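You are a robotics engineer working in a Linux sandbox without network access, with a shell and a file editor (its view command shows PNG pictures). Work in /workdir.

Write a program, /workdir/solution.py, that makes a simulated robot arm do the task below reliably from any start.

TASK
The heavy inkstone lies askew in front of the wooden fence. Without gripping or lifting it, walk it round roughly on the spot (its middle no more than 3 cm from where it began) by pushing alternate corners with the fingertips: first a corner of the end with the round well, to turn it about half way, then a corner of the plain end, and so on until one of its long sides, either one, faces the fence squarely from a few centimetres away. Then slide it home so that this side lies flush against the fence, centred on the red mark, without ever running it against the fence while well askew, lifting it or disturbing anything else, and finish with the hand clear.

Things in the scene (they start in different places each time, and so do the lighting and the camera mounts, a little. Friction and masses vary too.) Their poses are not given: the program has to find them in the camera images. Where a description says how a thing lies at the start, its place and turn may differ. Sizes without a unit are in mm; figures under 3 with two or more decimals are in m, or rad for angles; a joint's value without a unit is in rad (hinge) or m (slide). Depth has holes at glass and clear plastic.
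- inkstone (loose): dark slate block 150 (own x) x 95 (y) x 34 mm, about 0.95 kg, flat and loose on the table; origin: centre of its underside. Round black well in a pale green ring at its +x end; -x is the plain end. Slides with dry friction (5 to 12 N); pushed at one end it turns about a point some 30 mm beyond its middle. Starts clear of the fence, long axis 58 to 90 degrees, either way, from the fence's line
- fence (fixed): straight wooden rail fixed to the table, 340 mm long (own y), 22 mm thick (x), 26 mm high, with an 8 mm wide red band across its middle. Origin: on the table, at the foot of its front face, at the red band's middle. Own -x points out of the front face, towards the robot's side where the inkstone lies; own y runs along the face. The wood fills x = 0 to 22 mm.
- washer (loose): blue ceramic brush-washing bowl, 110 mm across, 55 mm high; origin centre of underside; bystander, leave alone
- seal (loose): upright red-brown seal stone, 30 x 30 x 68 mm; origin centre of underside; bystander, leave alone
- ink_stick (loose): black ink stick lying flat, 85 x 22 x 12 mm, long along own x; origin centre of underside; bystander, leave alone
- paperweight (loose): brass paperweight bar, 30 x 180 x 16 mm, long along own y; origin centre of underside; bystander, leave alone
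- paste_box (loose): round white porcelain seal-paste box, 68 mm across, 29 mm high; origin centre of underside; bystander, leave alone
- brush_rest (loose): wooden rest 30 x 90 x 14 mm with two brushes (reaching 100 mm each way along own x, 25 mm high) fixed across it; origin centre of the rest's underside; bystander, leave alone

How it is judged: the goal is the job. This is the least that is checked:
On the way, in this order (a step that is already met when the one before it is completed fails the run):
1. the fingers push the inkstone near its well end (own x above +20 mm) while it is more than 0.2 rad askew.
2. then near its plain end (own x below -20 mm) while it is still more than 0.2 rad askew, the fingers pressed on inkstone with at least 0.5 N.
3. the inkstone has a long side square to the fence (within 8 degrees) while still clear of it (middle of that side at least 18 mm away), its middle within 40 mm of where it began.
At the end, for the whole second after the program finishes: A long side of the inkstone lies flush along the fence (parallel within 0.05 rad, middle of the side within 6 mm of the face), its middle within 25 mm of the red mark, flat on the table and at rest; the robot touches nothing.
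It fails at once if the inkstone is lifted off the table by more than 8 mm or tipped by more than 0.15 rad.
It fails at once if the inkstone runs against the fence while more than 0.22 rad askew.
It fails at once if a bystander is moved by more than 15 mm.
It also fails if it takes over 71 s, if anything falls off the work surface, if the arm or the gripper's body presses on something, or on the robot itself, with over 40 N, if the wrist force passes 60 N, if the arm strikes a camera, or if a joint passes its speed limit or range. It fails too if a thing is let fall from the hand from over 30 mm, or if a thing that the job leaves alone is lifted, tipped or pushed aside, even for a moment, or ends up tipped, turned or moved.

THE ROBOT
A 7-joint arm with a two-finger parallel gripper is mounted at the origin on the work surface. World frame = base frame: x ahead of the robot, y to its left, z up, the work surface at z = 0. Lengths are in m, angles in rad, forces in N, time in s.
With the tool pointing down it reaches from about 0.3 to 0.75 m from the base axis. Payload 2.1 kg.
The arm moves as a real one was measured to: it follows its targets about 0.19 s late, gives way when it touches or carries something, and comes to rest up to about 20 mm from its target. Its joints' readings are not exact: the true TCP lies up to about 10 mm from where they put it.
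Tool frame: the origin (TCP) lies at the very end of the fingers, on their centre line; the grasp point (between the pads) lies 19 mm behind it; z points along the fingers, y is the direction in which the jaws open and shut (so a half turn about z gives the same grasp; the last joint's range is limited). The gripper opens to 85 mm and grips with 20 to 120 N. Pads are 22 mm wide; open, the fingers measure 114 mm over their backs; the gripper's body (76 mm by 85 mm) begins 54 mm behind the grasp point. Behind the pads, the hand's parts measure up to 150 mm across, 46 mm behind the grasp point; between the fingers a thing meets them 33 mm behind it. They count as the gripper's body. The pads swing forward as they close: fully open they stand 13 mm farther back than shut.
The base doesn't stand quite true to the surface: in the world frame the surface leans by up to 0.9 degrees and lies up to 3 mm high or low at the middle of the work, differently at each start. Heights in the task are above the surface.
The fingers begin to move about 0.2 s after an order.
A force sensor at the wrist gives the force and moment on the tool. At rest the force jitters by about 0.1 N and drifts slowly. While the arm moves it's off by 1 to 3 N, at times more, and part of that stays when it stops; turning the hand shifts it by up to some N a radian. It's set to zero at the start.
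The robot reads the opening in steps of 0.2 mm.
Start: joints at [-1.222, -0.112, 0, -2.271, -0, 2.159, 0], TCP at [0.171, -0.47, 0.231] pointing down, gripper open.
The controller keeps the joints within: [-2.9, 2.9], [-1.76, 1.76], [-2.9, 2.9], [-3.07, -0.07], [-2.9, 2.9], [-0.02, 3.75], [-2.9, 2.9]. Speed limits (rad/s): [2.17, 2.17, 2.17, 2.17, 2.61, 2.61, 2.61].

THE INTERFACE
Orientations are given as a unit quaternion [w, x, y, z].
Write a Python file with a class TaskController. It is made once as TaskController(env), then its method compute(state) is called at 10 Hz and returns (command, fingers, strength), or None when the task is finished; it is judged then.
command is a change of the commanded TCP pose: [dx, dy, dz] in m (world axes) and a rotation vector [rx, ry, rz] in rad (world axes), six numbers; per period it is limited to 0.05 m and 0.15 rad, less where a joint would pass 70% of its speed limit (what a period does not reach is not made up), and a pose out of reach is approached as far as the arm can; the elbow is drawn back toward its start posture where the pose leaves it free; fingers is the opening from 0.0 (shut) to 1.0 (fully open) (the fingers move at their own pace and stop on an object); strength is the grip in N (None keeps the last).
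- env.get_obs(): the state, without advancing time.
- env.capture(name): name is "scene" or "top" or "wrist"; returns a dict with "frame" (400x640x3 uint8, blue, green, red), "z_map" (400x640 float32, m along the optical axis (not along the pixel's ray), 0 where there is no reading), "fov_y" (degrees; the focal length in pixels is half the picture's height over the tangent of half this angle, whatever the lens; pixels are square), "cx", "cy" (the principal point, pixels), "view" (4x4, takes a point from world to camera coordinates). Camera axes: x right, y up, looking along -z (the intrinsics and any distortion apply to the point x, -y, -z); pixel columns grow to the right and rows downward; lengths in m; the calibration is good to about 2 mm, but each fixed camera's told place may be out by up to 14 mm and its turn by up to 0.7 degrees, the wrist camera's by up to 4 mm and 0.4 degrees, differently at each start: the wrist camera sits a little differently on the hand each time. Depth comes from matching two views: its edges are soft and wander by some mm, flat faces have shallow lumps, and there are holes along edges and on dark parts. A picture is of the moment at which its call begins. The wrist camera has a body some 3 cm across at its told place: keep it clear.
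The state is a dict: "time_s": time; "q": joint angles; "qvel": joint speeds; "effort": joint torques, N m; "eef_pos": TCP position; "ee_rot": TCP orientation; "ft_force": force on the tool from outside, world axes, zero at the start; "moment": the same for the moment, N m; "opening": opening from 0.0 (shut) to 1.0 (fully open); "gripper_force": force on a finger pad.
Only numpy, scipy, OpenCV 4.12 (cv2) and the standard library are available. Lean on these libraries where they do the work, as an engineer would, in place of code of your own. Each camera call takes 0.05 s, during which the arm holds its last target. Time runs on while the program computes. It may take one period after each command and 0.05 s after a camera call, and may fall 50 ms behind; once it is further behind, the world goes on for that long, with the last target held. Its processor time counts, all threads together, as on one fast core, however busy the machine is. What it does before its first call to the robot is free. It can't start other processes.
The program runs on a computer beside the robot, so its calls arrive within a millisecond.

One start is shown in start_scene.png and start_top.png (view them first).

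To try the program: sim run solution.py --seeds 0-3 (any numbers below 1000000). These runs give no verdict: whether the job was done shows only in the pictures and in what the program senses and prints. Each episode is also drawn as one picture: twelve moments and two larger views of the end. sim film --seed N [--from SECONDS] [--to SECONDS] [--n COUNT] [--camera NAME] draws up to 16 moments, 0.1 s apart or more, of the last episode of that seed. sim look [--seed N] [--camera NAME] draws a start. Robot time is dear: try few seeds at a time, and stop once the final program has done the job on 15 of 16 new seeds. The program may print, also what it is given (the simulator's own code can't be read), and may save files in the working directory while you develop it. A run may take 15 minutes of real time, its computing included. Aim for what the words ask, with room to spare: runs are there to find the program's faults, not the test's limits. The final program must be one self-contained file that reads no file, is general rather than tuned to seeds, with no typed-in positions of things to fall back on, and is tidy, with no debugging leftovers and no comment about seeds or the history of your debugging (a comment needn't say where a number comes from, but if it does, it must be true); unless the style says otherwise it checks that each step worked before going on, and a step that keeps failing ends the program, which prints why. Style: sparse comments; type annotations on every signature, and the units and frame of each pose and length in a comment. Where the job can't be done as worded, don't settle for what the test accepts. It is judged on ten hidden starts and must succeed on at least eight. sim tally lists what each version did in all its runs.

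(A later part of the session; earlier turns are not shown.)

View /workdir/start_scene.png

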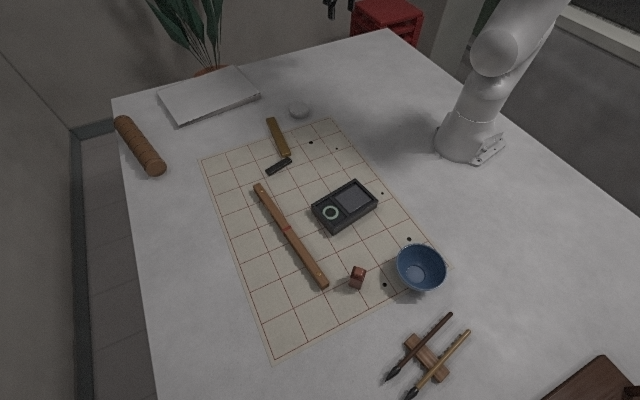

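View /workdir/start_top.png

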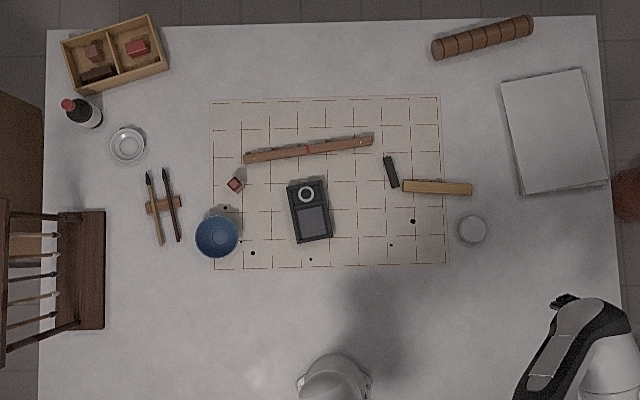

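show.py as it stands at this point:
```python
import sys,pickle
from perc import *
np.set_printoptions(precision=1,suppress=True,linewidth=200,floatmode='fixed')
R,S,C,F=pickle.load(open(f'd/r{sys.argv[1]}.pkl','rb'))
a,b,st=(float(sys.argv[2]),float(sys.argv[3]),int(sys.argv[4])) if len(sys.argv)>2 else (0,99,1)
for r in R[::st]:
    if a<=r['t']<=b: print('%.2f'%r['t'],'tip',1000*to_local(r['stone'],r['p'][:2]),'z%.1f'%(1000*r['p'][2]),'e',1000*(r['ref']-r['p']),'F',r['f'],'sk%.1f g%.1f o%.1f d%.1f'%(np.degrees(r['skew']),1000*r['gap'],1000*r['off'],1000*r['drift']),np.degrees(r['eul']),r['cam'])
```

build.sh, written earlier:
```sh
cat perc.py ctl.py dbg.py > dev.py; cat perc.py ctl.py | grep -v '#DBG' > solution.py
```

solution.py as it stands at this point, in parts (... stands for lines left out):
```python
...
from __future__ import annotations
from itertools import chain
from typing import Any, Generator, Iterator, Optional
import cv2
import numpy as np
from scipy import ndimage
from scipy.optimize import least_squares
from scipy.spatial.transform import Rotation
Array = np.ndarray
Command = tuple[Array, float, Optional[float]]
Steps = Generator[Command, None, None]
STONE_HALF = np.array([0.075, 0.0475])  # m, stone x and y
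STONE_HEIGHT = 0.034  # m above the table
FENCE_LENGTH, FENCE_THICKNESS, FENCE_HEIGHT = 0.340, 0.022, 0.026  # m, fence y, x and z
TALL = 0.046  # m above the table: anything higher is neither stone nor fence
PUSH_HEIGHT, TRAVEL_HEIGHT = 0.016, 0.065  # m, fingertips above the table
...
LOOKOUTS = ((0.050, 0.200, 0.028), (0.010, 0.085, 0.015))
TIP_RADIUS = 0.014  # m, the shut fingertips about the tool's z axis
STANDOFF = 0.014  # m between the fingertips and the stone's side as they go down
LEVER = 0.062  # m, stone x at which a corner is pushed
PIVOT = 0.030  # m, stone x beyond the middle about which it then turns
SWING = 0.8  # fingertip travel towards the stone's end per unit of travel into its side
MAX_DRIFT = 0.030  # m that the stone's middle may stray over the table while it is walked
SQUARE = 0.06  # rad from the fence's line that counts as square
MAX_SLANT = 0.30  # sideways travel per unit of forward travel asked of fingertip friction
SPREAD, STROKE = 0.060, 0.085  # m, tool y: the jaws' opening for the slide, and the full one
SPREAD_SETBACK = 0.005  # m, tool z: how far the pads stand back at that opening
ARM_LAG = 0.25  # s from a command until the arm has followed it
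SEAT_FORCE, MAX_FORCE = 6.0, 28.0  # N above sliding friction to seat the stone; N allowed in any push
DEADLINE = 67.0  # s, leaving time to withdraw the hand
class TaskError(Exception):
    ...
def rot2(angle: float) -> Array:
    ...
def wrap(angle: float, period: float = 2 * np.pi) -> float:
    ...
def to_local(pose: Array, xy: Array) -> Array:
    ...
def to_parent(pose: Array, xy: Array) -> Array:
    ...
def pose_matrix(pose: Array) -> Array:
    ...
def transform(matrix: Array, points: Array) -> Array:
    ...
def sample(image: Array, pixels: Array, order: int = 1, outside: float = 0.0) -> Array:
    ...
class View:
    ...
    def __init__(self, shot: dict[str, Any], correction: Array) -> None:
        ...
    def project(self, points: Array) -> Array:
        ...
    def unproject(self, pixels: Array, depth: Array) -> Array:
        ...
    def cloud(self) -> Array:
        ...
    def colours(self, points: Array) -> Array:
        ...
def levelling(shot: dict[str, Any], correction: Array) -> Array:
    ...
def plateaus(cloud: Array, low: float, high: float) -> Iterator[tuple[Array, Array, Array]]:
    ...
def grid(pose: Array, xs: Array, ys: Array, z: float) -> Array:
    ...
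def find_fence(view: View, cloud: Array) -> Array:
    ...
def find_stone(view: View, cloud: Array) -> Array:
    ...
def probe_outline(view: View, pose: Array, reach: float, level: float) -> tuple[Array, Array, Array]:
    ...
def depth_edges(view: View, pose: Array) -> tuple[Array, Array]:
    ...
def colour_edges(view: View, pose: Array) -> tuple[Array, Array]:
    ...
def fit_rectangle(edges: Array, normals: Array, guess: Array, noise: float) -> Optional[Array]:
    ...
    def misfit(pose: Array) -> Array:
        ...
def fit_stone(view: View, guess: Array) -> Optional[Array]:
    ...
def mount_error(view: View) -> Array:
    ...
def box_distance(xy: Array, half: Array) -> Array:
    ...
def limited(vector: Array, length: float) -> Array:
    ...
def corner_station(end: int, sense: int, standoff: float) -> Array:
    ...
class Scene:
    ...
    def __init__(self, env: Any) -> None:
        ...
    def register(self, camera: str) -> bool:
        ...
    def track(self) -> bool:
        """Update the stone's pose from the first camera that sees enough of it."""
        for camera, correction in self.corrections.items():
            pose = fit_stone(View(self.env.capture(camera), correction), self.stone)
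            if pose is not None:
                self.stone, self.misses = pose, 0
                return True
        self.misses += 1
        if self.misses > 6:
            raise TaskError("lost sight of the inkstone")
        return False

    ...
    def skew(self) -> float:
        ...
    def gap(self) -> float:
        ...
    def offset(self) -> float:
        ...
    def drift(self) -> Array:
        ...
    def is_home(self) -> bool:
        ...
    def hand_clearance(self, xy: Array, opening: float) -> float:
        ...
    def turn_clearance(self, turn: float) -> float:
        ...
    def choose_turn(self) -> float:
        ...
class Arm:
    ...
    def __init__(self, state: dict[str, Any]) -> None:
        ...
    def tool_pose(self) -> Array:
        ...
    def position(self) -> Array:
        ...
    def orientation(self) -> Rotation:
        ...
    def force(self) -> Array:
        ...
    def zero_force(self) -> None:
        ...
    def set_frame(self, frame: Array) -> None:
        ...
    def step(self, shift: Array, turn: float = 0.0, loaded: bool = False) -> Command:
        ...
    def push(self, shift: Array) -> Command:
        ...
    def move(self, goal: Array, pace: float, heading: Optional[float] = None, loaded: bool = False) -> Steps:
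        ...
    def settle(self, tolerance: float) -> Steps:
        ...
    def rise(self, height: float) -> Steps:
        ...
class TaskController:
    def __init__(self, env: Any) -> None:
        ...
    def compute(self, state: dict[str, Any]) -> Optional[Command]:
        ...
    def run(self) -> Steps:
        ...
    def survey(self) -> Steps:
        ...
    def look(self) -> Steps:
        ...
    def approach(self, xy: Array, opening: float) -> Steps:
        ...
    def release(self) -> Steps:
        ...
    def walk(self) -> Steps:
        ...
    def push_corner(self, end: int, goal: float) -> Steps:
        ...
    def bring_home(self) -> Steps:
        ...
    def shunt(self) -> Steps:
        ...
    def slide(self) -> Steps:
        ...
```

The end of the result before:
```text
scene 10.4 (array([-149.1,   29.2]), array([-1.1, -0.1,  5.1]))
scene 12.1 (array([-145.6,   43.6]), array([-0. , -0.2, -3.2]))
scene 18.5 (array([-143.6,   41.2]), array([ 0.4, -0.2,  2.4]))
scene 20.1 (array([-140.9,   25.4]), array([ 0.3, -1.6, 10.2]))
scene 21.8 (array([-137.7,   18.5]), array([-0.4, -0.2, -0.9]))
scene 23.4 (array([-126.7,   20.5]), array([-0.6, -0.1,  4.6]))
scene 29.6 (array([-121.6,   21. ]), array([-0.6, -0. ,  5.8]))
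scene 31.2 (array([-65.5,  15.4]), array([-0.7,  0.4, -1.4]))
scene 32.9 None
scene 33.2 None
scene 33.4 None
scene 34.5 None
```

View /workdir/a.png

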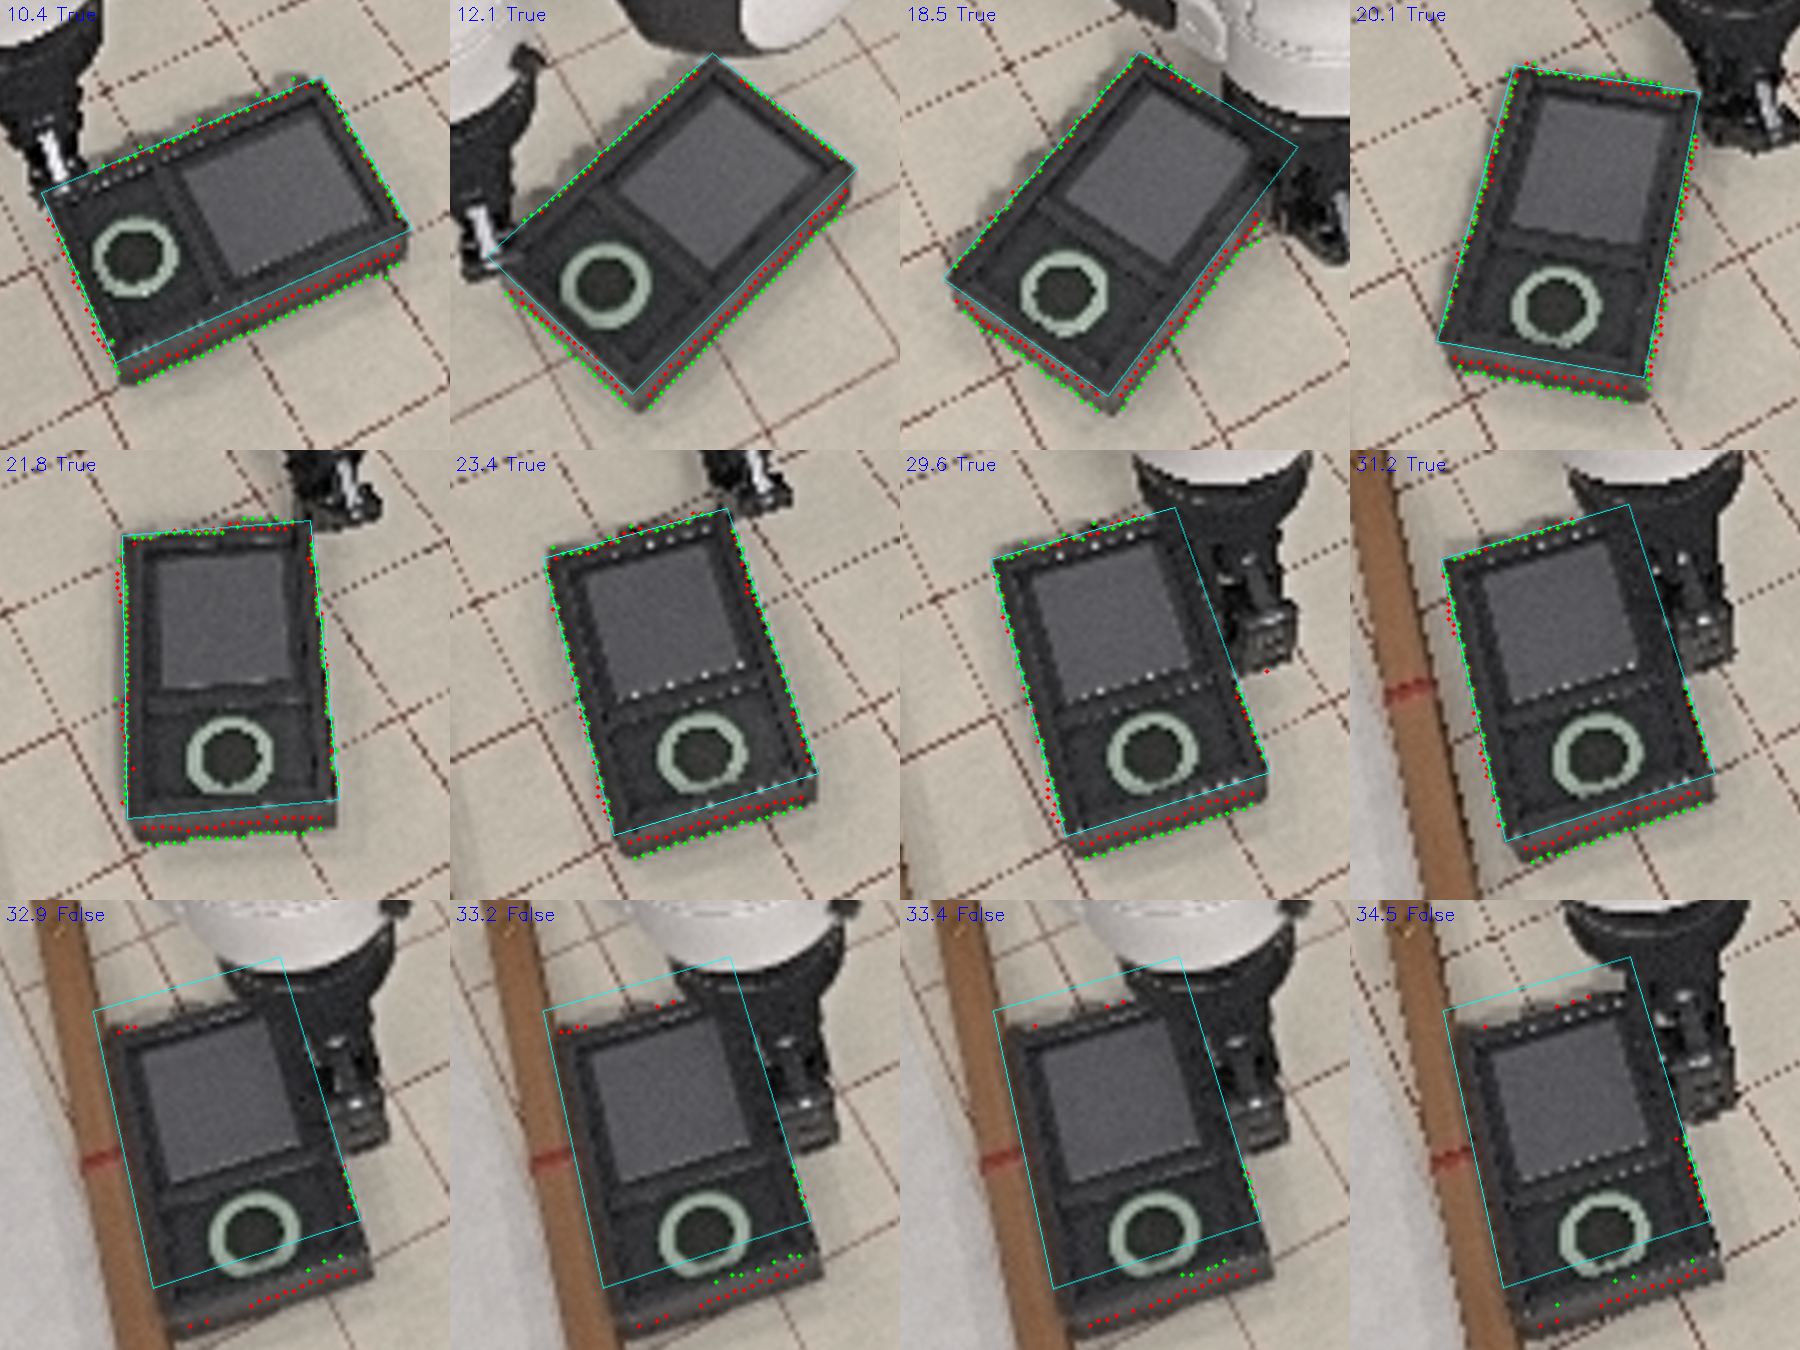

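```bash
cd /workdir; python3 - <<'E'
s=open('ctl.py').read()
s=s.replace('''        for camera, correction in self.corrections.items():
            pose = fit_stone(View(self.env.capture(camera), correction), self.stone)''','''        for camera in (name for name in ("scene", "wrist", "top") if name in self.corrections):
            pose = fit_stone(View(self.env.capture(camera), self.corrections[camera]), self.stone)''')
open('ctl.py','w').write(s)
s=open('dbg.py').read()
s=s.replace("            i=int(","            s.E.capture('wrist');s.E.k-=1\n            i=int(").replace("s.E.capture('wrist');s.E.k-=1","s.E.capture('wrist')")
open('dbg.py','w').write(s)
E
sed -i "s/print('room',turn,np.round(room,3))/print('room',round(turn,2),round(min(room),3))/" ctl.py; sed -i "/print('ring'/d; /print('red'/d" perc.py
sh build.sh; sim run dev.py --seeds 2; python3 show.py 47551 3 99 2
```

```text
seed 2: ran (44.1 s)
  peaks (forces smoothed over 0.04 s; joint_speed as a share of its limit): {'wrist_N': 7.01, 'joint_speed': 0.44}
  printed:
    reg top [ 0.0171 -0.0081  0.0046] -0.0127
    reg wrist [ 0.0178 -0.016  -0.0045] -0.0055
    reg wrist [-0.0011  0.0026  0.0056] -0.0052
    mount [ 0.0031 -0.0003  0.    ]
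    room 1.56 0.05
    room -1.58 0.05
    approach 5.2 room 0.073
    walked -47.4 [0.0081 0.0255] 0.0503 0.0456
    approach 14.1 room 0.131
    walked 0.3 [0.0197 0.0044] 0.0747 0.0269
    approach 24.4 room 0.05
    shunted -1.5 0.0753 -0.0033
    approach 32.2 room 0.165
    Stopped: lost sight of the inkstone
    ID 47551 skew0 -89 maxdrift 27.0 mingap 49 zmin 3.5 {'scene': 89, 'MISS': 7, 'wrist': 17}
seed 2 drawn, picture: /workdir/pics/film_8_2.png
1 run
3.10 tip [50.6  4.1] z197.2 e [-1.4 -4.4  2.8] F [ 0.0  1.1 -0.4] sk-89.4 g65.6 o19.1 d0.0 [ 0.5 -0.7  0.7] 
3.30 tip [53.4 -0.5] z199.1 e [-3.4  0.6  0.9] F [0.3 0.5 0.2] sk-89.4 g65.6 o19.1 d0.0 [-0.2 -0.3  0.3] 
3.50 tip [38.8 10.6] z193.3 e [-5.1  2.8 -3.8] F [0.1 0.8 0.3] sk-89.4 g65.6 o19.1 d0.0 [-0.7  1.2  0.2] 
3.75 tip [38.3 11.1] z191.9 e [-11.7  -0.2 -31.8] F [-0.1  1.0  0.7] sk-89.4 g65.6 o19.1 d0.0 [-0.8  1.3  0.1] 
3.95 tip [32.7 10.0] z180.7 e [-16.0  -3.4 -62.2] F [0.9 1.3 1.9] sk-89.4 g65.6 o19.1 d0.0 [-0.7  1.8 -0.1] 
4.15 tip [22.7  6.5] z141.6 e [-12.7  -4.0 -52.4] F [-1.0  1.1  0.4] sk-89.4 g65.6 o19.1 d0.0 [-0.4  1.4 -0.1] 
4.35 tip [11.2  1.5] z99.8 e [ -1.5  -1.4 -14.8] F [-0.7  0.9 -1.3] sk-89.4 g65.6 o19.1 d0.0 [-0.0  1.8 -0.3] 
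4.55 tip [ 6.9 -1.0] z82.4 e [3.2 0.4 2.6] F [-0.2  1.0 -0.7] sk-89.4 g65.6 o19.1 d0.0 [-0.1  2.1 -0.4] 
4.75 tip [10.3  0.2] z82.5 e [-0.3 -0.2  2.5] F [0.2 1.0 0.2] sk-89.4 g65.6 o19.1 d0.0 [-0.2  1.3 -0.3] 
4.95 tip [13.3  1.9] z82.2 e [-3.6 -1.4  2.8] F [-0.0  1.0 -0.1] sk-89.4 g65.6 o19.1 d0.0 [-0.2  0.4 -0.3] 
5.20 tip [17.4 -0.3] z82.1 e [-0.4 -8.8  1.0] F [ 0.0  1.1 -0.4] sk-89.4 g65.6 o19.1 d0.0 [-0.3 -0.1 -0.6] 
5.45 tip [16.6 -3.1] z83.8 e [ 17.0 -50.7 -11.9] F [-0.5  1.9  0.2] sk-89.4 g65.6 o19.1 d0.0 [-0.3 -0.2 -0.7] 
5.65 tip [ 25.4 -29.6] z82.6 e [ 22.8 -50.4 -17.6] F [-0.3  2.7 -0.1] sk-89.4 g65.6 o19.1 d0.0 [-0.4 -0.3 -0.2] 
5.85 tip [ 40.0 -74.8] z76.2 e [ 16.0  -3.5 -11.2] F [-0.3 -1.5  0.2] sk-89.4 g65.6 o19.1 d0.0 [-0.5 -0.3 -0.3] 
6.05 tip [ 45.9 -86.4] z70.4 e [12.2  9.0 -5.4] F [-0.5  0.8  0.2] sk-89.4 g65.6 o19.1 d0.0 [-0.3 -0.2 -0.4] 
6.25 tip [ 48.0 -80.3] z69.7 e [ 9.1  3.3 -4.7] F [-0.0  0.4  0.1] sk-89.4 g65.6 o19.1 d0.0 [-0.1 -0.3 -0.1] 
6.45 tip [ 52.1 -74.8] z68.7 e [ 4.1 -1.5 -3.7] F [0.0 0.9 0.5] sk-89.4 g65.6 o19.1 d0.0 [ 0.1 -0.5  0.0] 
6.65 tip [ 56.5 -72.6] z65.9 e [-0.6 -2.8 -0.9] F [-0.3  0.8 -0.3] sk-89.4 g65.6 o19.1 d0.0 [ 0.2 -0.6  0.1] 
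6.85 tip [ 59.5 -73.5] z63.2 e [-3.4 -1.4  1.8] F [0.3 0.8 0.2] sk-89.4 g65.6 o19.1 d0.0 [ 0.2 -0.6  0.0] 
7.05 tip [ 60.7 -74.6] z62.5 e [-4.4 -0.1  2.5] F [-0.1  0.8  0.2] sk-89.4 g65.6 o19.1 d0.0 [ 0.1 -0.6 -0.0] 
7.25 tip [ 60.8 -74.8] z62.4 e [-4.4  0.1  1.4] F [0.0 0.0 0.0] sk-89.4 g65.6 o19.1 d0.0 [ 0.1 -0.6 -0.0] 
7.45 tip [ 60.2 -74.7] z62.2 e [-3.9 -0.1 -7.3] F [0.2 0.0 0.1] sk-89.4 g65.6 o19.1 d0.0 [ 0.0 -0.5 -0.0] 
7.65 tip [ 59.1 -74.9] z60.8 e [ -2.8  -0.1 -20.3] F [ 0.2 -0.3  0.5] sk-89.4 g65.6 o19.1 d0.0 [-0.0 -0.3 -0.0] 
7.85 tip [ 54.8 -75.7] z51.3 e [  1.6  -0.0 -25.2] F [-0.2 -0.7  0.2] sk-89.4 g65.6 o19.1 d0.0 [-0.0  0.6  0.0] 
8.05 tip [ 49.6 -76.7] z34.7 e [  7.0   0.1 -17.5] F [0.3 0.3 0.5] sk-89.4 g65.6 o19.1 d0.0 [-0.0  1.6  0.0] 
8.25 tip [ 50.3 -76.5] z18.2 e [ 6.1 -0.1 -2.2] F [ 0.2  0.2 -0.3] sk-89.4 g65.6 o19.1 d0.0 [0.0 1.2 0.0] 
8.45 tip [ 52.6 -76.1] z10.1 e [ 3.9 -0.1  5.9] F [ 0.8 -0.4 -0.6] sk-89.4 g65.6 o19.1 d0.0 [0.1 0.6 0.0] 
8.65 tip [ 55.9 -75.5] z11.3 e [ 0.5 -0.1  4.7] F [ 0.5 -0.4 -0.0] sk-89.4 g65.6 o19.1 d0.0 [0.1 0.2 0.0] 
8.85 tip [ 58.7 -74.9] z13.2 e [-2.3 -0.2  2.8] F [ 0.3 -0.2  0.1] sk-89.4 g65.6 o19.1 d0.0 [ 0.0 -0.1 -0.0] 
9.10 tip [ 59.8 -74.2] z13.8 e [2.4 6.9 2.2] F [-0.0 -0.1 -0.0] sk-89.7 g65.8 o18.8 d0.3 [ 0.0 -0.2 -0.0] scene
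9.40 tip [ 62.6 -68.5] z16.5 e [ 3.6  8.9 -0.5] F [-0.2  0.2  0.5] sk-89.6 g65.7 o18.9 d0.2 [ 0.1 -0.6  0.4] scene
9.70 tip [ 67.1 -60.1] z18.9 e [ 1.8  8.7 -2.9] F [-0.3 -0.8  1.3] sk-89.5 g65.6 o18.9 d0.2 [ 0.2 -1.2  0.9] scene
10.00 tip [ 67.5 -60.2] z18.3 e [ 1.1 13.2 -2.3] F [-1.3 -1.4  1.0] sk-87.3 g63.3 o20.1 d1.2 [ 0.0 -1.0  1.2] scene
10.30 tip [ 66.8 -60.6] z18.3 e [-0.4 14.3 -2.3] F [-0.2 -2.0  0.3] sk-83.3 g60.3 o22.8 d3.8 [-0.0 -0.6  0.9] scene
10.60 tip [ 66.0 -60.5] z18.3 e [-1.0 14.7 -2.3] F [-0.5 -1.8  0.7] sk-79.2 g57.9 o25.8 d6.7 [-0.0 -0.3  0.4] scene
10.90 tip [ 63.7 -61.0] z18.2 e [-1.1 15.0 -2.2] F [-0.2 -2.0  1.2] sk-74.6 g54.8 o29.1 d10.1 [-0.0 -0.1  0.1] scene
11.20 tip [ 62.2 -61.0] z18.2 e [ 0.4 15.6 -2.2] F [-0.4 -1.5  1.3] sk-70.1 g52.8 o32.1 d13.1 [ 0.0 -0.0 -0.0] scene
11.50 tip [ 61.3 -61.1] z18.2 e [ 1.2 16.0 -2.2] F [-1.0 -1.8  0.8] sk-65.2 g51.3 o35.1 d16.2 [ 0.0  0.1 -0.0] scene
11.80 tip [ 61.0 -61.0] z18.1 e [ 1.2 16.3 -2.1] F [-1.0 -1.4  1.2] sk-60.2 g50.0 o38.1 d19.2 [ 0.0  0.2 -0.0] scene
12.10 tip [ 61.8 -60.8] z17.6 e [-1.2 13.5 -1.6] F [-0.6 -1.4  0.3] sk-55.3 g49.5 o40.9 d22.0 [ 0.1  0.1 -0.0] scene
12.40 tip [ 62.6 -60.9] z17.1 e [-3.9  8.5 -1.1] F [-0.5 -1.3  0.9] sk-51.3 g49.8 o43.2 d24.3 [ 0.1  0.0 -0.0] scene
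12.70 tip [ 63.5 -60.6] z16.9 e [-5.0  7.1 -0.9] F [-0.6 -2.0  0.9] sk-49.8 g50.1 o44.2 d25.3 [ 0.1 -0.0 -0.0] scene
13.00 tip [ 63.3 -60.7] z16.9 e [-5.4  7.3 -0.9] F [-0.5 -1.8  0.5] sk-48.7 g50.3 o44.8 d26.0 [ 0.0 -0.0 -0.0] scene
13.30 tip [ 64.0 -59.7] z17.0 e [ 4.0 -8.6 -1.0] F [-0.9 -1.2  0.7] sk-48.1 g50.5 o45.1 d26.2 [-0.0 -0.0 -0.0] 
13.50 tip [ 66.0 -63.7] z17.6 e [  3.4 -10.7  -1.6] F [-0.3  0.5  0.2] sk-48.1 g50.5 o45.1 d26.2 [-0.1 -0.1 -0.3] 
13.70 tip [ 67.6 -75.5] z17.9 e [-4.1 -1.5 22.6] F [ 0.2 -0.6 -0.1] sk-48.1 g50.5 o45.1 d26.2 [-0.4 -0.2 -1.0] 
13.90 tip [ 69.1 -79.1] z22.1 e [-7.3  0.8 42.9] F [ 0.2  0.1 -0.6] sk-48.1 g50.5 o45.1 d26.2 [-0.5 -0.1 -1.2] 
14.10 tip [ 70.4 -81.6] z45.1 e [-14.3   1.8  19.9] F [ 1.0 -0.3  0.5] sk-47.4 g50.3 o45.6 d26.8 [-0.5 -0.0 -1.1] scene
14.35 tip [ 71.8 -82.1] z63.5 e [-43.2  11.3   1.5] F [0.5 0.2 0.9] sk-47.4 g50.3 o45.6 d26.8 [-0.4 -0.3 -1.1] 
14.55 tip [ 59.8 -70.8] z58.3 e [-73.2  24.7   6.7] F [ 0.2 -0.5 -0.7] sk-47.4 g50.3 o45.6 d26.8 [-0.3  1.0 -0.8] 
14.75 tip [ 37.4 -36.8] z55.6 e [-86.5  26.0   9.4] F [ 1.0 -0.3  0.9] sk-47.4 g50.3 o45.6 d26.8 [0.1 1.7 0.7] 
14.95 tip [6.7 8.7] z57.3 e [-74.7  17.7   7.7] F [-1.1 -0.7  0.4] sk-47.4 g50.3 o45.6 d26.8 [0.2 2.0 1.5] 
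15.15 tip [-26.2  50.0] z59.5 e [-39.2   5.4   5.5] F [-0.5  1.0  0.6] sk-47.4 g50.3 o45.6 d26.8 [0.1 2.2 1.6] 
15.35 tip [-49.7  72.6] z62.0 e [-7.2 -1.2  3.0] F [-1.4  0.8  0.6] sk-47.4 g50.3 o45.6 d26.8 [0.0 2.3 1.7] 
15.55 tip [-57.0  76.1] z64.1 e [ 0.8 -0.1  0.9] F [-0.1  0.3  0.5] sk-47.4 g50.3 o45.6 d26.8 [0.0 1.9 1.5] 
15.75 tip [-57.6  76.2] z64.1 e [ 1.4 -0.0 -3.8] F [-0.4  0.1  0.1] sk-47.4 g50.3 o45.6 d26.8 [0.3 1.0 0.6] 
15.95 tip [-57.6  76.8] z62.7 e [  1.7  -0.5 -14.6] F [ 0.2 -0.1  0.3] sk-47.4 g50.3 o45.6 d26.8 [ 0.5  0.3 -0.1] 
16.15 tip [-59.3  77.9] z59.0 e [  3.7  -0.5 -26.0] F [-0.5 -0.3  0.2] sk-47.4 g50.3 o45.6 d26.8 [ 0.6 -0.2 -0.5] 
16.35 tip [-60.7  78.2] z48.2 e [  5.1  -0.0 -27.6] F [ 0.5 -0.1  1.1] sk-47.4 g50.3 o45.6 d26.8 [ 0.5 -0.4 -0.5] 
16.55 tip [-62.9  78.0] z29.0 e [  6.8   1.4 -13.0] F [-0.0 -0.7 -0.2] sk-47.4 g50.3 o45.6 d26.8 [ 0.3 -0.3 -0.3] 
16.75 tip [-64.1  77.7] z13.2 e [7.7 2.2 2.8] F [-0.9 -0.6 -0.2] sk-47.4 g50.3 o45.6 d26.8 [ 0.0  0.1 -0.1] 
16.95 tip [-59.0  76.3] z9.4 e [2.6 0.7 6.6] F [-0.1 -0.4 -0.2] sk-47.4 g50.3 o45.6 d26.8 [-0.0  0.1 -0.1] 
17.15 tip [-53.3  74.9] z11.9 e [-3.0 -1.1  4.1] F [-0.6  0.1 -0.2] sk-47.4 g50.3 o45.6 d26.8 [ 0.1 -0.4 -0.0] 
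17.35 tip [-51.2  74.3] z13.1 e [-5.1 -1.8  2.9] F [-0.2  0.2 -0.1] sk-47.4 g50.3 o45.6 d26.8 [ 0.2 -0.7 -0.0] 
17.55 tip [-51.1  74.2] z13.1 e [-5.2 -1.7  2.9] F [-0.5 -0.0 -0.3] sk-47.4 g50.3 o45.6 d26.8 [ 0.1 -0.7 -0.0] 
17.75 tip [-51.2  74.1] z13.1 e [-5.2 -1.6  2.9] F [-0.5 -0.0 -0.4] sk-47.4 g50.3 o45.6 d26.8 [ 0.1 -0.7 -0.0] 
17.95 tip [-51.6  74.1] z13.0 e [-4.8 -1.4  3.0] F [-0.5 -0.2 -0.2] sk-47.4 g50.3 o45.6 d26.8 [ 0.1 -0.6 -0.0] 
18.15 tip [-53.3  74.2] z12.6 e [-5.0 -6.7  3.4] F [0.0 0.0 0.0] sk-47.4 g50.4 o45.8 d27.0 [-0.0 -0.3 -0.0] scene
18.45 tip [-54.9  72.2] z14.0 e [ -7.7 -15.4   2.0] F [0.2 0.6 0.5] sk-47.3 g50.5 o45.8 d27.0 [-0.2 -0.0 -0.2] scene
18.75 tip [-62.0  65.4] z13.8 e [ -6.4 -15.8   2.2] F [0.6 1.3 0.1] sk-47.3 g50.4 o45.6 d26.8 [-0.6  0.2 -1.0] scene
19.05 tip [-64.1  64.9] z14.4 e [ -2.4 -16.4   1.6] F [-0.3  1.5 -0.4] sk-44.2 g51.3 o44.0 d25.2 [-0.6  0.4 -0.5] scene
19.35 tip [-63.1  64.2] z14.5 e [ -0.6 -14.3   1.5] F [-0.0  1.1 -0.3] sk-39.1 g53.2 o40.8 d22.0 [-0.7  0.5 -0.0] scene
19.65 tip [-62.3  64.9] z14.7 e [  0.7 -14.3   1.3] F [ 0.1  1.3 -0.4] sk-34.8 g54.0 o37.4 d19.1 [-0.4  0.7  0.1] scene
19.95 tip [-62.4  64.5] z15.1 e [  2.8 -13.9   0.9] F [ 0.3  1.5 -0.6] sk-30.5 g56.2 o35.1 d17.0 [-0.2  0.8  0.1] scene
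20.25 tip [-62.4  63.7] z15.4 e [  4.5 -14.1   0.6] F [-0.0  1.6 -0.2] sk-26.3 g59.1 o33.3 d15.5 [-0.1  0.7  0.1] scene
20.55 tip [-61.7  62.6] z15.3 e [  5.3 -14.4   0.7] F [-0.3  1.3 -0.3] sk-22.0 g62.2 o30.9 d13.6 [0.0 0.4 0.0] scene
20.85 tip [-61.0  61.9] z15.6 e [  6.5 -14.7   0.4] F [-0.5  1.2 -0.1] sk-17.3 g66.4 o28.1 d11.5 [0.1 0.2 0.0] scene
21.15 tip [-63.7  61.5] z15.8 e [  9.4 -13.3   0.2] F [-0.9  1.2  0.2] sk-13.6 g68.9 o26.3 d11.0 [ 0.1  0.0 -0.0] scene
21.45 tip [-68.5  61.1] z15.8 e [13.6 -8.2  0.2] F [-0.8  1.1  0.2] sk-10.8 g70.9 o25.5 d11.4 [ 0.0  0.0 -0.0] scene
21.75 tip [-70.6  60.4] z16.7 e [16.5 -3.6 -0.7] F [-1.2  0.5 -0.5] sk-8.8 g72.2 o24.4 d11.7 [ 0.0 -0.1 -0.1] scene
22.05 tip [-70.1  60.0] z18.6 e [16.7 -1.5 -2.6] F [-1.1 -0.4 -0.9] sk-6.6 g73.4 o24.1 d12.9 [ 0.0 -0.5 -0.1] scene
22.35 tip [-69.3  59.8] z19.8 e [15.4 -0.5 -3.8] F [-1.7 -0.2 -0.8] sk-4.6 g74.3 o24.6 d14.5 [ 0.1 -0.8 -0.1] scene
22.65 tip [-69.0  59.6] z19.7 e [13.3  0.4 -3.7] F [-2.2 -0.9 -0.2] sk-2.9 g74.5 o25.4 d16.7 [ 0.1 -0.9 -0.1] scene
22.95 tip [-68.9  59.2] z19.7 e [13.1  0.6 -3.7] F [-2.0 -0.5 -0.3] sk-2.0 g74.7 o25.7 d17.6 [ 0.0 -0.6 -0.1] scene
23.25 tip [-69.0  59.3] z19.7 e [12.9  0.8 -3.7] F [-1.9 -0.5 -0.1] sk-0.9 g75.0 o26.6 d18.9 [ 0.0 -0.2 -0.1] scene
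23.55 tip [-68.8  58.4] z19.7 e [-1.9  2.3 -3.7] F [-2.1 -0.6  0.0] sk-0.4 g75.1 o26.6 d19.5 [-0.0 -0.0 -0.0] 
23.75 tip [-68.9  58.5] z19.6 e [-14.6   3.0  -3.6] F [0.2 0.1 1.0] sk-0.4 g75.1 o26.6 d19.5 [-0.0 -0.0 -0.0] 
23.95 tip [-70.8  65.5] z15.9 e [-7.4  3.6  7.3] F [-0.3 -0.3  0.3] sk-0.4 g75.1 o26.6 d19.5 [-0.1  0.7 -0.0] 
24.15 tip [-72.0  70.7] z15.7 e [-2.0  3.7 42.1] F [ 0.0  0.0 -0.6] sk-0.4 g75.1 o26.6 d19.5 [-0.1  1.0  0.0] 
24.35 tip [-69.3  67.0] z35.2 e [-6.2  1.9 29.8] F [-0.7 -0.6 -0.2] sk-0.4 g75.1 o26.6 d19.5 [ 0.1 -0.2  0.1] 
24.60 tip [-67.7  68.0] z68.2 e [ 1.5 13.1 -3.2] F [ 0.1 -0.2  1.5] sk0.3 g74.7 o26.9 d20.2 [ 0.2 -1.1  0.2] 
24.80 tip [-64.3  70.8] z70.9 e [25.7 42.4 -5.9] F [ 0.2 -0.7 -0.0] sk0.3 g74.7 o26.9 d20.2 [ 0.3 -1.1  0.6] 
25.00 tip [-40.5  71.1] z71.9 e [50.7 62.2 -6.9] F [-0.7  0.4 -0.0] sk0.3 g74.7 o26.9 d20.2 [ 0.6 -0.7  1.0] 
25.20 tip [ 7.2 56.6] z74.8 e [54.6 57.7 -9.8] F [ 0.4  0.5 -0.5] sk0.3 g74.7 o26.9 d20.2 [ 1.0 -0.6  1.0] 
25.40 tip [55.6 37.5] z74.5 e [43.1 37.0 -9.5] F [ 0.3  0.8 -0.0] sk0.3 g74.7 o26.9 d20.2 [ 1.1 -0.5  1.1] 
25.60 tip [91.0 21.3] z71.2 e [23.1  8.1 -6.2] F [0.1 0.4 1.0] sk0.3 g74.7 o26.9 d20.2 [ 1.2 -0.3  1.2] 
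25.80 tip [105.4  12.6] z67.2 e [12.0 -4.6 -2.2] F [-0.1  0.6  0.4] sk0.3 g74.7 o26.9 d20.2 [ 1.3 -0.2  1.2] 
26.00 tip [106.0   8.4] z66.0 e [ 7.7 -4.4 -1.0] F [0.1 0.0 0.4] sk0.3 g74.7 o26.9 d20.2 [1.0 0.0 0.8] 
26.20 tip [104.0   2.9] z66.3 e [ 2.7 -1.5 -1.3] F [-0.2 -0.1  0.2] sk0.3 g74.7 o26.9 d20.2 [0.6 0.1 0.3] 
26.40 tip [102.7  -1.1] z65.5 e [-1.0  0.5 -0.5] F [-0.3 -0.0  0.2] sk0.3 g74.7 o26.9 d20.2 [ 0.2  0.1 -0.1] 
26.60 tip [103.1  -2.1] z64.3 e [-2.1  0.3 -4.0] F [-0.0 -0.3  0.1] sk0.3 g74.7 o26.9 d20.2 [-0.0  0.0 -0.1] 
26.80 tip [103.5  -1.2] z62.8 e [ -1.3  -0.3 -14.7] F [-0.1 -0.3  0.7] sk0.3 g74.7 o26.9 d20.2 [-0.1  0.2 -0.1] 
27.00 tip [102.1   1.5] z55.8 e [  1.7   0.6 -22.8] F [-0.4  0.4  0.1] sk0.3 g74.7 o26.9 d20.2 [-0.4  0.7 -0.1] 
27.20 tip [100.1   4.6] z41.8 e [  5.0   2.1 -21.1] F [ 0.5 -0.2 -0.3] sk0.3 g74.7 o26.9 d20.2 [-0.6  1.4 -0.1] 
27.40 tip [100.6   3.2] z24.6 e [ 3.6  1.8 -8.6] F [-0.3  0.0  0.3] sk0.3 g74.7 o26.9 d20.2 [-0.4  1.0 -0.1] 
27.60 tip [101.5   1.8] z12.1 e [2.1 1.2 3.9] F [-0.1 -0.6 -0.3] sk0.3 g74.7 o26.9 d20.2 [-0.3  0.5 -0.1] 
27.80 tip [102.6   0.2] z10.4 e [0.3 0.3 5.6] F [ 0.4 -0.3  0.1] sk0.3 g74.7 o26.9 d20.2 [-0.2  0.1 -0.1] 
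28.00 tip [104.0  -2.2] z12.4 e [-2.3 -0.7  3.6] F [0.5 0.1 0.1] sk0.3 g74.7 o26.9 d20.2 [-0.1 -0.2 -0.1] 
28.30 tip [107.3  -4.5] z13.2 e [-5.2 -8.8  2.8] F [-0.1  0.2 -0.2] sk-0.5 g77.0 o24.3 d16.8 [-0.0 -0.3 -0.1] wrist
28.70 tip [101.5  -7.6] z13.2 e [ -8.5 -11.2   2.8] F [ 0.4 -0.4  0.0] sk-0.4 g77.4 o25.0 d16.7 [-0.3 -0.4 -0.4] wrist
29.10 tip [ 95.4 -10.1] z13.2 e [-11.9 -13.5   2.8] F [ 0.3 -0.2 -0.2] sk-0.5 g77.2 o26.0 d17.3 [-0.5 -0.4 -0.8] wrist
29.50 tip [ 91.2 -10.8] z12.6 e [-14.0 -17.3   3.4] F [-0.0  3.0  0.5] sk-0.6 g76.9 o26.4 d17.5 [-0.5 -0.4 -0.6] wrist
29.90 tip [ 91.6 -10.4] z12.5 e [-16.6 -17.1   3.5] F [ 0.0  2.6 -0.2] sk-1.9 g75.3 o18.6 d15.8 [-0.5 -0.3 -0.1] wrist
30.30 tip [ 91.1 -10.1] z12.4 e [-16.8 -13.5   3.6] F [ 1.0  3.1 -0.2] sk-2.5 g75.1 o10.4 d17.6 [-0.3 -0.2  0.0] wrist
30.70 tip [91.0 -9.1] z12.4 e [-16.0 -10.5   3.6] F [ 0.4  2.7 -0.2] sk-2.8 g75.2 o4.5 d20.8 [-0.2 -0.1  0.0] wrist
31.10 tip [91.0 -8.6] z12.4 e [-12.7  -5.7   3.6] F [ 1.0  2.7 -0.2] sk-2.9 g75.3 o1.4 d22.8 [-0.1 -0.0  0.0] wrist
31.40 tip [89.6 -8.4] z12.4 e [ 0.5 11.8  3.6] F [ 0.9  1.4 -0.5] sk-2.9 g75.3 o1.4 d22.8 [-0.0  0.0  0.0] 
31.60 tip [92.9 -9.1] z13.9 e [ 1.6 12.1  2.1] F [-0.2 -0.9 -0.8] sk-2.9 g75.3 o1.4 d22.8 [ 0.2 -0.2  0.2] 
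31.80 tip [102.4 -13.4] z18.6 e [-4.7  3.8 21.9] F [ 0.3 -0.3 -0.2] sk-2.9 g75.3 o1.4 d22.8 [ 0.5 -0.9  0.7] 
32.00 tip [106.3 -15.2] z23.2 e [-7.3  0.4 41.8] F [-0.4 -0.1 -1.5] sk-2.9 g75.3 o1.4 d22.8 [ 0.5 -0.8  0.9] 
32.20 tip [113.4 -18.1] z45.1 e [-14.2  -5.4  19.9] F [-0.1  0.7 -0.3] sk-1.5 g75.3 o-3.3 d27.6 [ 0.4 -0.4  1.0] wrist
32.50 tip [114.3 -19.1] z62.7 e [-43.8 -30.9   2.3] F [ 0.0 -0.1  0.4] sk-1.5 g75.3 o-3.3 d27.6 [ 0.4 -0.7  1.1] 
32.70 tip [99.2 -4.2] z56.5 e [-66.4 -54.3   8.5] F [ 0.3  1.0 -0.6] sk-1.5 g75.3 o-3.3 d27.6 [-0.2  0.8  0.6] 
32.90 tip [58.9 22.8] z54.9 e [-60.1 -45.3  10.1] F [-1.0 -0.2 -1.6] sk-1.5 g75.3 o-3.3 d27.6 [-0.7  1.6 -0.9] 
33.10 tip [15.9 52.8] z58.3 e [-25.9 -12.9   6.7] F [-1.4 -0.4 -1.5] sk-1.5 g75.3 o-3.3 d27.6 [-0.8  1.9 -1.3] 
33.30 tip [-2.3 72.3] z62.6 e [-3.1  1.0  2.4] F [-0.4 -0.7 -0.5] sk-1.5 g75.3 o-3.3 d27.6 [-0.8  2.0 -1.4] 
33.50 tip [-3.7 76.9] z64.5 e [1.7 1.3 0.5] F [-0.2  0.1  0.1] sk-1.5 g75.3 o-3.3 d27.6 [-0.5  1.2 -1.0] 
33.70 tip [-3.6 78.0] z64.3 e [ 2.8  1.0 -3.5] F [-0.1 -0.3 -0.0] sk-1.5 g75.3 o-3.3 d27.6 [-0.2  0.5 -0.4] 
33.90 tip [-3.0 77.9] z63.5 e [  2.5   0.4 -14.3] F [ 0.1 -0.5 -0.0] sk-1.5 g75.3 o-3.3 d27.6 [ 0.0 -0.0  0.0] 
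34.10 tip [-2.8 79.1] z60.7 e [  3.7  -0.0 -26.6] F [0.6 0.1 0.5] sk-1.5 g75.3 o-3.3 d27.6 [ 0.1 -0.4  0.2] 
34.30 tip [-2.8 80.0] z49.6 e [  4.6  -0.2 -29.3] F [ 0.7 -0.2  0.8] sk-1.5 g75.3 o-3.3 d27.6 [ 0.2 -0.6  0.2] 
34.50 tip [-3.8 81.9] z29.0 e [  6.7   0.4 -16.9] F [ 0.3  0.0 -0.6] sk-1.5 g75.3 o-3.3 d27.6 [ 0.1 -0.3  0.2] 
34.70 tip [-4.4 82.7] z10.9 e [7.6 0.8 0.1] F [-0.2 -0.2 -1.2] sk-1.5 g75.3 o-3.3 d27.6 [-0.1  0.1  0.1] 
34.90 tip [-3.1 78.4] z4.0 e [3.1 0.5 7.0] F [-0.4 -0.4 -0.5] sk-1.5 g75.3 o-3.3 d27.6 [-0.1  0.2  0.1] 
35.10 tip [-1.3 72.8] z5.8 e [-2.8 -0.2  5.2] F [ 0.0 -0.4 -0.2] sk-1.5 g75.3 o-3.3 d27.6 [-0.0 -0.3  0.1] 
35.30 tip [-0.3 70.4] z7.2 e [-5.3 -0.6  3.8] F [ 0.0 -0.1 -0.3] sk-1.5 g75.3 o-3.3 d27.6 [ 0.1 -0.5  0.1] 
35.50 tip [-0.2 70.3] z7.3 e [-5.4 -0.7  3.7] F [ 0.3 -0.1 -0.3] sk-1.5 g75.3 o-3.3 d27.6 [ 0.1 -0.5  0.1] 
35.70 tip [-0.1 70.4] z7.3 e [-5.4 -0.8  3.7] F [ 0.1 -0.3 -0.2] sk-1.5 g75.3 o-3.3 d27.6 [ 0.1 -0.5  0.1] 
35.90 tip [-0.0 70.3] z7.4 e [-5.5 -0.9  3.6] F [ 0.2 -0.3 -0.4] sk-1.5 g75.3 o-3.3 d27.6 [ 0.1 -0.5  0.1] 
36.10 tip [ 0.1 69.9] z8.5 e [-5.9 -1.0  2.5] F [ 0.3  0.0 -0.5] sk-1.5 g75.3 o-3.3 d27.6 [ 0.1 -0.6  0.1] 
36.35 tip [-3.7 71.6] z10.5 e [ 5.2 -2.6  0.5] F [-0.4 -0.1  0.2] sk-1.4 g75.0 o0.3 d25.2 [ 0.1 -0.3  0.0] scene
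36.65 tip [-5.5 70.9] z11.8 e [14.7 -2.3 -0.8] F [-0.5 -0.4  0.2] sk-1.4 g75.0 o0.1 d25.3 [ 0.1 -0.1 -0.2] scene
36.95 tip [-6.2 63.6] z16.8 e [17.8 -2.1 -5.8] F [-0.4  0.2  0.0] sk-1.3 g75.2 o0.2 d25.1 [ 0.1 -0.1 -0.4] scene
37.25 tip [-5.9 59.8] z19.2 e [23.3 -2.5 -8.2] F [-2.9  0.2  1.2] sk-0.9 g75.2 o-0.1 d25.8 [ 0.0  0.4 -0.4] scene
37.55 tip [-5.9 59.4] z19.2 e [26.9 -2.8 -8.2] F [-4.0  0.3  2.7] sk-0.1 g70.3 o0.4 d29.8 [-0.0  0.6 -0.1] scene
37.85 tip [-6.5 59.3] z18.9 e [26.7 -3.3 -7.9] F [-3.5  0.3  3.8] sk-0.2 g60.1 o1.1 d37.7 [-0.0  0.3  0.1] scene
38.15 tip [-6.3 59.2] z18.7 e [26.7 -4.0 -7.7] F [-3.8  0.6  4.2] sk0.1 g50.5 o1.5 d46.5 [0.0 0.1 0.1] scene
38.45 tip [-6.1 59.1] z18.5 e [26.6 -4.5 -7.5] F [-4.2  0.3  4.9] sk0.2 g40.5 o1.4 d55.7 [ 0.0 -0.0  0.1] scene
38.75 tip [-6.7 59.0] z18.3 e [26.5 -5.1 -7.3] F [-4.7  1.0  4.7] sk-0.1 g30.7 o1.5 d65.2 [ 0.0 -0.1  0.1] scene
39.05 tip [-6.1 59.0] z17.7 e [25.6 -4.9 -6.7] F [-4.5  0.5  5.2] sk-0.0 g20.8 o0.6 d75.1 [-0.0 -0.1  0.0] scene
39.35 tip [-6.5 59.1] z16.0 e [21.5 -3.7 -5.0] F [-4.0  0.5  5.2] sk0.0 g11.0 o0.5 d84.7 [-0.0  0.0  0.0] scene
39.75 tip [-6.8 51.2] z14.8 e [13.7 -2.0 -3.8] F [-4.0  0.6  5.0] sk0.0 g11.0 o0.5 d84.7 [-0.0  0.0 -0.0] MISS
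40.25 tip [-6.8 50.8] z14.5 e [13.3 -1.9 -3.5] F [-4.4  0.5  4.9] sk0.0 g11.0 o0.5 d84.7 [-0.0  0.0 -0.0] MISS
40.75 tip [-6.8 50.8] z14.4 e [13.3 -1.9 -3.4] F [-4.6  0.5  4.8] sk0.0 g11.0 o0.5 d84.7 [-0.0  0.0 -0.0] MISS
41.25 tip [-6.8 50.8] z14.4 e [-0.2  0.3 -3.4] F [-4.4  0.5  4.7] sk0.0 g11.0 o0.5 d84.7 [ 0.0  0.0 -0.0] 
41.45 tip [-6.8 51.6] z13.6 e [-13.0   2.4  -2.6] F [ 0.4 -0.2  0.3] sk0.0 g11.0 o0.5 d84.7 [ 0.0  0.1 -0.0] 
41.65 tip [-7.7 61.8] z6.4 e [-2.8  1.5 12.5] F [-0.1 -0.3 -0.0] sk0.0 g11.0 o0.5 d84.7 [0.0 1.0 0.1] 
41.85 tip [-7.4 66.1] z3.7 e [ 1.4  0.4 53.4] F [-0.7 -0.2 -1.3] sk0.0 g11.0 o0.5 d84.7 [0.1 1.1 0.2] 
42.05 tip [-4.8 58.0] z26.8 e [-7.0 -0.7 38.2] F [-0.3  0.3 -0.5] sk0.0 g11.0 o0.5 d84.7 [ 0.3 -0.6  0.2] 
42.25 tip [-3.9 55.5] z61.4 e [-9.6 -1.2 26.0] F [ 0.6 -0.9  1.6] sk0.0 g11.0 o0.5 d84.7 [ 0.4 -1.6  0.2] 
42.45 tip [-5.0 59.7] z74.7 e [-5.3 -0.8 49.1] F [ 0.1 -0.3 -0.2] sk0.0 g11.0 o0.5 d84.7 [ 0.4 -1.3  0.3] 
42.65 tip [-6.4 65.3] z100.5 e [ 0.5 -0.5 29.5] F [-0.1 -1.6 -0.7] sk0.0 g11.0 o0.5 d84.7 [ 0.4 -0.4  0.3]
```

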